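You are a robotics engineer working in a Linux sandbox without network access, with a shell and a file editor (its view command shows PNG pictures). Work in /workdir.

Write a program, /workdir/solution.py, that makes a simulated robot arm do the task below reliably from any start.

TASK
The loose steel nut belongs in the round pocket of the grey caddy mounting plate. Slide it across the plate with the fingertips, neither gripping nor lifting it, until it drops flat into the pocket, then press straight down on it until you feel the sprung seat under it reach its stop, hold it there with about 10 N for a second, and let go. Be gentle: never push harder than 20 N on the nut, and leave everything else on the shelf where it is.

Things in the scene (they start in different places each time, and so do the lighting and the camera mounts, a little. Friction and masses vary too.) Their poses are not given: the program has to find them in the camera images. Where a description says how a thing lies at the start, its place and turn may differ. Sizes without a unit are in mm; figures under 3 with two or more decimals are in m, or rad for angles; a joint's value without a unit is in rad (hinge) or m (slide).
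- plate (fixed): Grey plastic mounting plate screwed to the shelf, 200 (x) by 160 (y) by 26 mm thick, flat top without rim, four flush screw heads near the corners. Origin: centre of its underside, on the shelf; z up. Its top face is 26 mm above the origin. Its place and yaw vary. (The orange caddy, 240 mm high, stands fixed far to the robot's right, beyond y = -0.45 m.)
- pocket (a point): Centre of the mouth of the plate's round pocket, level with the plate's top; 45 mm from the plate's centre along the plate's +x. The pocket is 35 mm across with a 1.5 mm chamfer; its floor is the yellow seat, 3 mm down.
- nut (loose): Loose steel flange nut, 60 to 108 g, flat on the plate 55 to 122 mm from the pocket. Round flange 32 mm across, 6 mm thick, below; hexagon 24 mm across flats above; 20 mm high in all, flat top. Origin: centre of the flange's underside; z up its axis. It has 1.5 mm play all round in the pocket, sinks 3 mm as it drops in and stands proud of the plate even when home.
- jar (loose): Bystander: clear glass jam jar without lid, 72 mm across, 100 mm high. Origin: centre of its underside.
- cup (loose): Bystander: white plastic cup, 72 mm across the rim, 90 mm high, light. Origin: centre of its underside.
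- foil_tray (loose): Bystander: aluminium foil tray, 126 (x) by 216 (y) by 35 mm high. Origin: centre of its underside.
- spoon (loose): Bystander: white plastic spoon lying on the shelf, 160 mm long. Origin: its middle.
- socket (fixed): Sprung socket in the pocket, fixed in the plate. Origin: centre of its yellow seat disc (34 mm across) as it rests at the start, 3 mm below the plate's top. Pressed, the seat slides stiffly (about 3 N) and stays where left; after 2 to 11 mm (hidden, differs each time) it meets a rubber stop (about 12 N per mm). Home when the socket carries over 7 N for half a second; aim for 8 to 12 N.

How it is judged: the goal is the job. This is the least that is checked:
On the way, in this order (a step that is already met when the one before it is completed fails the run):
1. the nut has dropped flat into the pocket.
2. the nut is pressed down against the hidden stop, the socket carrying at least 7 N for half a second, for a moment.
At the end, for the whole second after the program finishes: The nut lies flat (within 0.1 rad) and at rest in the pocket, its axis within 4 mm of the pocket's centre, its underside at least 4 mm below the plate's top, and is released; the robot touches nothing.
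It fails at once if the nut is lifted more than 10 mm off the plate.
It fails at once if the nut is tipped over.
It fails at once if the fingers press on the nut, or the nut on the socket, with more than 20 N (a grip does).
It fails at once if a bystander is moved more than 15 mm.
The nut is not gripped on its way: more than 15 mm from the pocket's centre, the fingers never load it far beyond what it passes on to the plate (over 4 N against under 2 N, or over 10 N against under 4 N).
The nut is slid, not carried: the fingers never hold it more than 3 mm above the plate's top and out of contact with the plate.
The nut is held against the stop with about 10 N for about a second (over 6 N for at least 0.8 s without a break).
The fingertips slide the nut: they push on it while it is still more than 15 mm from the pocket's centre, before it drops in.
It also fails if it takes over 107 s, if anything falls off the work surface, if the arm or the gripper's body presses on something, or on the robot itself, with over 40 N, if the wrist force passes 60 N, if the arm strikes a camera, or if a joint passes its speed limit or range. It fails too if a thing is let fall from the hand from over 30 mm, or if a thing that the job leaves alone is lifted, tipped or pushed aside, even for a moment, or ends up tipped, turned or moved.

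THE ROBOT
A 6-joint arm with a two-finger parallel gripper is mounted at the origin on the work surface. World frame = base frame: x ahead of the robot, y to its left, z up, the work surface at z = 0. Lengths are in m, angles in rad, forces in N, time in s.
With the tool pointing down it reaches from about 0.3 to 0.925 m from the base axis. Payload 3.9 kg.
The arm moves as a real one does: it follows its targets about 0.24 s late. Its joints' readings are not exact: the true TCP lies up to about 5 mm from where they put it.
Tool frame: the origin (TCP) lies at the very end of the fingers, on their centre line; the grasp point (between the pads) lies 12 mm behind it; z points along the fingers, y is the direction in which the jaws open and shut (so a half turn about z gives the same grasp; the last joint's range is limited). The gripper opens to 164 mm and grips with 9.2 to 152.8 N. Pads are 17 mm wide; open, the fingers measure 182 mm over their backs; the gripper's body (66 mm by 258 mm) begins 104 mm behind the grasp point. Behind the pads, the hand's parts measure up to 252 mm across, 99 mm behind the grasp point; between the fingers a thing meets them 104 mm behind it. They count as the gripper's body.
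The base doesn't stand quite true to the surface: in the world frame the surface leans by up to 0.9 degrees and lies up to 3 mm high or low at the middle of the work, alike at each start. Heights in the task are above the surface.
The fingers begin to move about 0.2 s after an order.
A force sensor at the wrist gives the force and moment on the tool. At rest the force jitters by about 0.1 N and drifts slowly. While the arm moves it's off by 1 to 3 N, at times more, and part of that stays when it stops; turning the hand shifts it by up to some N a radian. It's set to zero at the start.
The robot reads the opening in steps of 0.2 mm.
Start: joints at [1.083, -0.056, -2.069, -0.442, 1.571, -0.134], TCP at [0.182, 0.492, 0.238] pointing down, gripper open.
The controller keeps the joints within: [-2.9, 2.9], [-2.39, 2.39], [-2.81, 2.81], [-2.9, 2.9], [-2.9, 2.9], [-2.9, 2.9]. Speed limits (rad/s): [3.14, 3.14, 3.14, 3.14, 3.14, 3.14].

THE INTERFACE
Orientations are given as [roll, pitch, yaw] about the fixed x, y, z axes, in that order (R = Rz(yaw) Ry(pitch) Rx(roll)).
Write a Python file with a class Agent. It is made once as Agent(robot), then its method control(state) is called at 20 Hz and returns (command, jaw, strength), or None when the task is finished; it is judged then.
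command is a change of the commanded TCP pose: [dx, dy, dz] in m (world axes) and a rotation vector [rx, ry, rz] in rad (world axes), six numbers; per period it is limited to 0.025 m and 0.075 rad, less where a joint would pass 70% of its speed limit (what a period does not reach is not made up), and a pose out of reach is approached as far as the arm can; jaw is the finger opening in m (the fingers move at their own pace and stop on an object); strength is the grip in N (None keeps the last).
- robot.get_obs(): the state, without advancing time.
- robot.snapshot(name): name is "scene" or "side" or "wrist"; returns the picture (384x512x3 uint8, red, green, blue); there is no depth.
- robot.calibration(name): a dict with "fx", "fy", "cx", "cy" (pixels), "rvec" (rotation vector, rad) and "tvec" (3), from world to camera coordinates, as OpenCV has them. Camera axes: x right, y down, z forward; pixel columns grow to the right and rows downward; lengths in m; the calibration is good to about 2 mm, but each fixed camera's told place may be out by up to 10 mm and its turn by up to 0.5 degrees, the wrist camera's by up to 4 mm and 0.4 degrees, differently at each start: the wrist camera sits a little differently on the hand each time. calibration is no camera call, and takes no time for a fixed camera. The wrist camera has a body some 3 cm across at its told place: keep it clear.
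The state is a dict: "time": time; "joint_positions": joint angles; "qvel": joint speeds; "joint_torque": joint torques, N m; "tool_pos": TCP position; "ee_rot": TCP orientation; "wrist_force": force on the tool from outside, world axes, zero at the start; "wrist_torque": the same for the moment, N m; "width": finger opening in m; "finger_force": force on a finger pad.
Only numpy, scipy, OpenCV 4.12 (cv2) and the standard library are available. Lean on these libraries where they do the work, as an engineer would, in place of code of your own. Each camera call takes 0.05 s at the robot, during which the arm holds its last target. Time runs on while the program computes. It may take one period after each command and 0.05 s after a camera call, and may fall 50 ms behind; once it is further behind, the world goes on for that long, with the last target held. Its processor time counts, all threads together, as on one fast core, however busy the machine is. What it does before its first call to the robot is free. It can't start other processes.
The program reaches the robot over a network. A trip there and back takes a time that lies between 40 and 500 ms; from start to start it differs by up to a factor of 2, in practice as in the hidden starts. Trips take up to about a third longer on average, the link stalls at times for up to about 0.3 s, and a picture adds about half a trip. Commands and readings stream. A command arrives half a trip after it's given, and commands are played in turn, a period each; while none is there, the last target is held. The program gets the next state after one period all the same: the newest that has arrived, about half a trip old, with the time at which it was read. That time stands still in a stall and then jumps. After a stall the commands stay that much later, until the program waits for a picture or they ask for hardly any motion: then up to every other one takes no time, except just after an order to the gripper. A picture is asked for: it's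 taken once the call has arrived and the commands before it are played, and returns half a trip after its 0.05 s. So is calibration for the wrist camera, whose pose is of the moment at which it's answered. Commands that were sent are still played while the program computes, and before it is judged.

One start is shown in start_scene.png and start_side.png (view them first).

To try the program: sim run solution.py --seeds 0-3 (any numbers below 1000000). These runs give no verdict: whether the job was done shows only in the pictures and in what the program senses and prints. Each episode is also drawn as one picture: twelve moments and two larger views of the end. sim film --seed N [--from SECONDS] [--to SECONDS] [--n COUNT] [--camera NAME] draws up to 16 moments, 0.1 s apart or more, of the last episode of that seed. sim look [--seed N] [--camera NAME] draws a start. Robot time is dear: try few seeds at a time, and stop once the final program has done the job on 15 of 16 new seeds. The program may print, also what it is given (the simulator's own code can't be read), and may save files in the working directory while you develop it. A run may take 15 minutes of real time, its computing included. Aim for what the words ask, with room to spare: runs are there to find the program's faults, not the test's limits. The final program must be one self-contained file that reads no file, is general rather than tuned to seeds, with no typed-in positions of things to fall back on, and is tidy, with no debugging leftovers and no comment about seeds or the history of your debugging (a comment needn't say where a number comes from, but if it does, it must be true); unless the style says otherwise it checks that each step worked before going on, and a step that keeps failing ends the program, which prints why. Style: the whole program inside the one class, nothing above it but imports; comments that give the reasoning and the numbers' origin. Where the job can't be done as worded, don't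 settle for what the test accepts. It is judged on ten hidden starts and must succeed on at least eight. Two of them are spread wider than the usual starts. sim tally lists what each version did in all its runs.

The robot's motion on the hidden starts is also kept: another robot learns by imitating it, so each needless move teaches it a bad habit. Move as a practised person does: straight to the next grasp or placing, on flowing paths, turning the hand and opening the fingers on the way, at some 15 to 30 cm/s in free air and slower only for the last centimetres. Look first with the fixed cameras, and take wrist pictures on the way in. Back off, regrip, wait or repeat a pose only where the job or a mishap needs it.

View /workdir/start_scene.png

View /workdir/start_side.png

```bash
cd /workdir; ls -la; sim --help; sim run --help; sim look --help; sim film --help; nproc; python3 -c "import cv2,scipy,numpy;print(cv2.__version__,scipy.__version__)"
```

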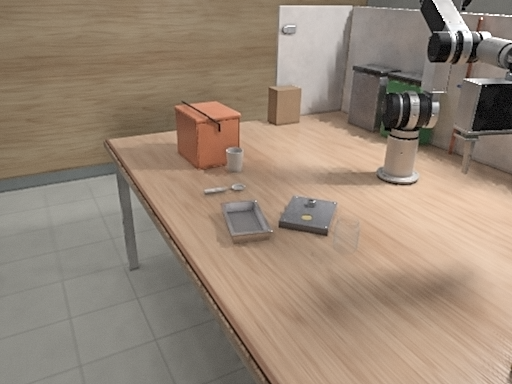

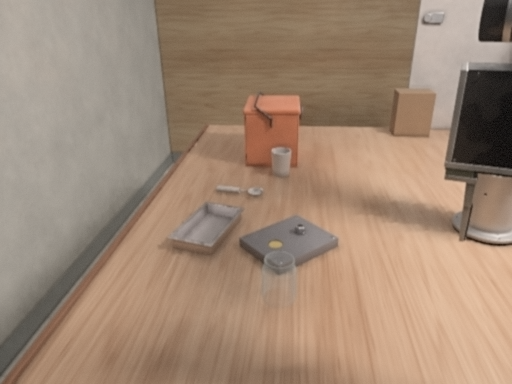

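```text
total 492
drwxr-xr-x  3 agent agent   4096 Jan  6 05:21 .
drwxr-xr-x 23 root  root    4096 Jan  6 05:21 ..
drwxr-xr-x  2 agent agent   4096 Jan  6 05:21 pics
-rw-r--r--  1 agent agent 264304 Jan  1  1970 start_scene.png
-rw-r--r--  1 agent agent 223390 Jan  1  1970 start_side.png
usage: sim [-h] {run,look,film,tally} ...

positional arguments:
  {run,look,film,tally}

options:
  -h, --help            show this help message and exit
usage: sim run [-h] [--seeds SEEDS] [--film] program

positional arguments:
  program

options:
  -h, --help     show this help message and exit
  --seeds SEEDS
  --film
usage: sim look [-h] [--seed SEED] [--camera CAMERA]

options:
  -h, --help       show this help message and exit
  --seed SEED
  --camera CAMERA
usage: sim film [-h] [--seed SEED] [--from START] [--to STOP] [--n N]
                [--camera CAMERA]

options:
  -h, --help       show this help message and exit
  --seed SEED
  --from START
  --to STOP
  --n N
  --camera CAMERA
4
4.12.0 1.16.1
```

```bash
cd /workdir; for s in 1 2 3 4 5 6; do sim look --seed $s; done; sim look --seed 1 --camera wrist; ls pics; sim tally
```

```text
picture: /workdir/pics/look_1.png
picture: /workdir/pics/look_2.png
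picture: /workdir/pics/look_3.png
picture: /workdir/pics/look_4.png
picture: /workdir/pics/look_5.png
picture: /workdir/pics/look_6.png
picture: /workdir/pics/look_7.png
look_1.png
look_2.png
look_3.png
look_4.png
look_5.png
look_6.png
look_7.png
no runs yet
```

```bash
cd /workdir; python3 -c "
import cv2,numpy as np
I=[cv2.imread(f'pics/look_{i}.png') for i in range(1,8)]
print([i.shape for i in I])
cv2.imwrite('m.png',np.vstack([np.hstack(I[:3]),np.hstack(I[3:6])]))"
```

View /workdir/m.png

View /workdir/pics/look_7.png

```text
[(384, 512, 3), (384, 512, 3), (384, 512, 3), (384, 512, 3), (384, 512, 3), (384, 512, 3), (384, 512, 3)]
```

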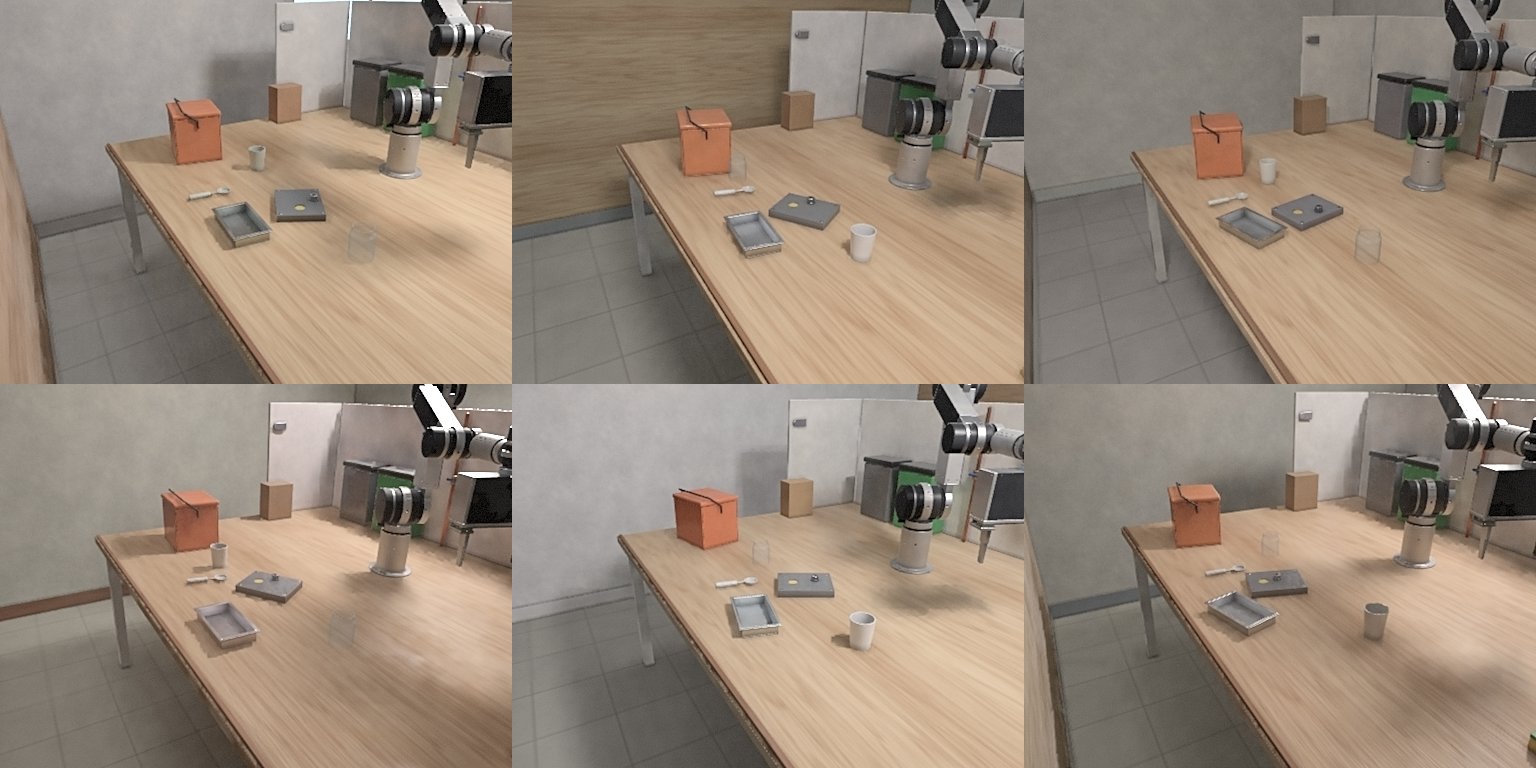

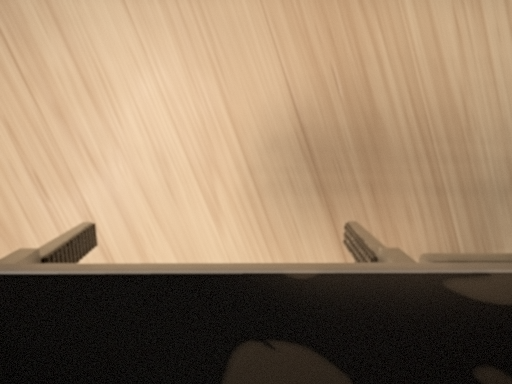

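```bash
cd /workdir; mkdir -p d; cat > p0.py <<'E'
import numpy as np, cv2, pickle, time
class Agent:
    def __init__(s, robot):
        s.r=robot
        o=robot.get_obs(); print(o)
        D={'obs':o}
        for n in ('scene','side','wrist'):
            c=robot.calibration(n); im=robot.snapshot(n); D[n]=(c,im)
            R=cv2.Rodrigues(np.array(c['rvec'],float))[0]
            print(n,c,'pos',-R.T@np.array(c['tvec']).ravel(),'\n',R.T, robot.get_obs()['time'])
        pickle.dump(D,open('d/p0_%d.pk'%(time.time()*1000),'wb'))
    def control(s,st): return None
E
sim run p0.py --seeds 1-3; ls d pics
```

```text
seed 1: ran (2.45 s)
  peaks (forces smoothed over 0.04 s; joint_speed as a share of its limit): {'wrist_N': 0.04, 'joint_speed': 0.0}
  printed:
    {'time': 0.0, 'joint_positions': array([ 1.08280612, -0.05622796, -2.06895928, -0.44138467,  1.57080861,
           -0.13419295]), 'qvel': array([-5.98193714e-04,  4.65091804e-05, -2.85701507e-03, -4.67313819e-04,
            3.38802992e-03,  2.32839365e-03]), 'joint_torque': array([-2.72827823e-01, -3.18320452e+01,  3.31516208e+01, -7.79217416e+00,
           -2.31597442e-02,  9.31904247e-03]), 'tool_pos': array([0.18183177, 0.49235524, 0.23833699]), 'ee_rot': array([-3.14150685e+00,  5.43736123e-04,  1.21699909e+00]), 'wrist_force': array([0., 0., 0.]), 'wrist_torque': array([0.00562115, 0.00374721, 0.00211811]), 'finger_force': 0.0, 'width': 0.164016}
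    scene {'fx': 424.0704552713101, 'fy': 424.0704552713101, 'cx': 256.9490422864618, 'cy': 193.10796501717977, 'rvec': array([ 0.6123658 ,  2.39351365, -1.4954687 ]), 'tvec': array([ 0.59682016, -0.10237374,  1.74966979])} pos [1.28896674 1.14003253 0.68330784] 
     [[-0.87952368  0.21591887 -0.4240485 ]
     [ 0.47578568  0.38380201 -0.79140635]
     [-0.0081289  -0.89781683 -0.44029406]] 0.225
    side {'fx': 406.63135014831465, 'fy': 406.63135014831465, 'cx': 254.58273419762628, 'cy': 191.0018820649519, 'rvec': array([ 0.10648242, -2.64156788,  1.6326019 ]), 'tvec': array([0.61297407, 0.09359422, 1.13258695])} pos [0.54103511 1.0152726  0.5863044 ] 
     [[-0.99706004 -0.04017707  0.06524636]
     [-0.07632577  0.44566671 -0.89193921]
     [ 0.00675737 -0.89429692 -0.44742301]] 0.5667
    wrist {'fx': 366.46443439469897, 'fy': 366.46443439469897, 'cx': 252.17390090237996, 'cy': 193.3151863897465, 'rvec': array([-2.87327342,  0.51246585,  0.05891124]), 'tvec': array([-0.0186647 ,  0.48260049,  0.59500494])} pos [0.22646969 0.55988514 0.471723  ] 
     [[ 9.38319191e-01 -3.36868131e-01 -7.79548447e-02]
     [-3.45769904e-01 -9.14498569e-01 -2.10084603e-01]
     [-5.18786368e-04  2.24080854e-01 -9.74570419e-01]] 1.075
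seed 2: ran (2.3 s)
  peaks (forces smoothed over 0.04 s; joint_speed as a share of its limit): {'wrist_N': 0.04, 'joint_speed': 0.0}
  printed:
    {'time': 0.0, 'joint_positions': array([ 1.08282542, -0.05622747, -2.06895006, -0.44137174,  1.57079301,
           -0.13418145]), 'qvel': array([-0.00097576, -0.00184384,  0.00165383,  0.0007511 ,  0.00192096,
           -0.00253972]), 'joint_torque': array([-2.74968086e-01, -3.18408916e+01,  3.31462615e+01, -7.79386463e+00,
           -3.33391257e-02, -7.25587428e-03]), 'tool_pos': array([0.18182659, 0.49235674, 0.23833887]), 'ee_rot': array([-3.14152175e+00,  5.49988963e-04,  1.21700688e+00]), 'wrist_force': array([0., 0., 0.]), 'wrist_torque': array([-8.62909607e-05,  8.16629629e-04,  6.15815056e-04]), 'finger_force': 0.0, 'width': 0.164016}
    scene {'fx': 424.0704552713101, 'fy': 424.0704552713101, 'cx': 256.9490422864618, 'cy': 193.10796501717977, 'rvec': array([ 0.56175208,  2.37171137, -1.49335013]), 'tvec': array([ 0.57203544, -0.05523042,  1.75200277])} pos [1.27427445 1.14763427 0.67745765] 
     [[-0.88447373  0.17366709 -0.43306577]
     [ 0.46558825  0.38928547 -0.79478576]
     [ 0.03055809 -0.90459746 -0.42517013]] 0.2417
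    side {'fx': 406.63135014831465, 'fy': 406.63135014831465, 'cx': 254.58273419762628, 'cy': 191.0018820649519, 'rvec': array([ 0.1655691 , -2.63383931,  1.62643297]), 'tvec': array([0.62721481, 0.11153807, 1.13337206])} pos [0.52721657 1.02856071 0.59537967] 
     [[-0.99343109 -0.0688864   0.09137474]
     [-0.11255057  0.44399718 -0.88893131]
     [ 0.02066515 -0.89337628 -0.4488338 ]] 0.5
    wrist {'fx': 366.46443439469897, 'fy': 366.46443439469897, 'cx': 252.17390090237996, 'cy': 193.3151863897465, 'rvec': array([-2.8732731 ,  0.51246601,  0.05891137]), 'tvec': array([-0.01866489,  0.48259604,  0.59500742])} pos [0.2264687  0.55988162 0.47172624] 
     [[ 9.38319138e-01 -3.36868245e-01 -7.79549960e-02]
     [-3.45770049e-01 -9.14498458e-01 -2.10084848e-01]
     [-5.18809670e-04  2.24081136e-01 -9.74570354e-01]] 0.9333
seed 3: ran (2.42 s)
  peaks (forces smoothed over 0.04 s; joint_speed as a share of its limit): {'wrist_N': 0.04, 'joint_speed': 0.0}
  printed:
    {'time': 0.0, 'joint_positions': array([ 1.08281151, -0.05623004, -2.06896438, -0.44137337,  1.5708279 ,
           -0.1342005 ]), 'qvel': array([-1.47437920e-03,  1.02555360e-03,  5.98050768e-05,  1.35380161e-03,
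           -5.11748279e-04, -1.82870201e-03]), 'joint_torque': array([-2.83367779e-01, -3.18557544e+01,  3.31440006e+01, -7.78260536e+00,
           -2.86033038e-02, -1.46589530e-03]), 'tool_pos': array([0.18182124, 0.49235394, 0.23833279]), 'ee_rot': array([-3.14148581e+00,  5.55337950e-04,  1.21701203e+00]), 'wrist_force': array([0., 0., 0.]), 'wrist_torque': array([-0.00442522,  0.00069311,  0.00337345]), 'finger_force': 0.0, 'width': 0.164016}
    scene {'fx': 424.0704552713101, 'fy': 424.0704552713101, 'cx': 256.9490422864618, 'cy': 193.10796501717977, 'rvec': array([ 0.58521469,  2.36000197, -1.52683983]), 'tvec': array([ 0.59437357, -0.04070064,  1.75935818])} pos [1.29275304 1.14911544 0.67720083] 
     [[-0.88206316  0.18690558 -0.43247068]
     [ 0.47108246  0.36309345 -0.80389331]
     [ 0.00677512 -0.91281403 -0.4083193 ]] 0.2167
    side {'fx': 406.63135014831465, 'fy': 406.63135014831465, 'cx': 254.58273419762628, 'cy': 191.0018820649519, 'rvec': array([ 0.12958874, -2.65324041,  1.61814229]), 'tvec': array([0.61910719, 0.08080082, 1.14531796])} pos [0.54102928 1.0319896  0.58639619] 
     [[-0.99604424 -0.054858    0.06990325]
     [-0.08726152  0.4553848  -0.88600797]
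     [ 0.01677175 -0.888603   -0.4583704 ]] 0.5083
    wrist {'fx': 366.46443439469897, 'fy': 366.46443439469897, 'cx': 252.17390090237996, 'cy': 193.3151863897465, 'rvec': array([-2.87327334,  0.51246563,  0.05891124]), 'tvec': array([-0.01866563,  0.48259967,  0.59500368])} pos [0.22647013 0.55988389 0.47172189] 
     [[ 9.38319238e-01 -3.36867998e-01 -7.79548486e-02]
     [-3.45769775e-01 -9.14498592e-01 -2.10084717e-01]
     [-5.18781185e-04  2.24080962e-01 -9.74570394e-01]] 1.0333
3 run
d:
p0_1799212942718.pk
p0_1799212942729.pk
p0_1799212942748.pk

pics:
look_1.png
look_2.png
look_3.png
look_4.png
look_5.png
look_6.png
look_7.png
```

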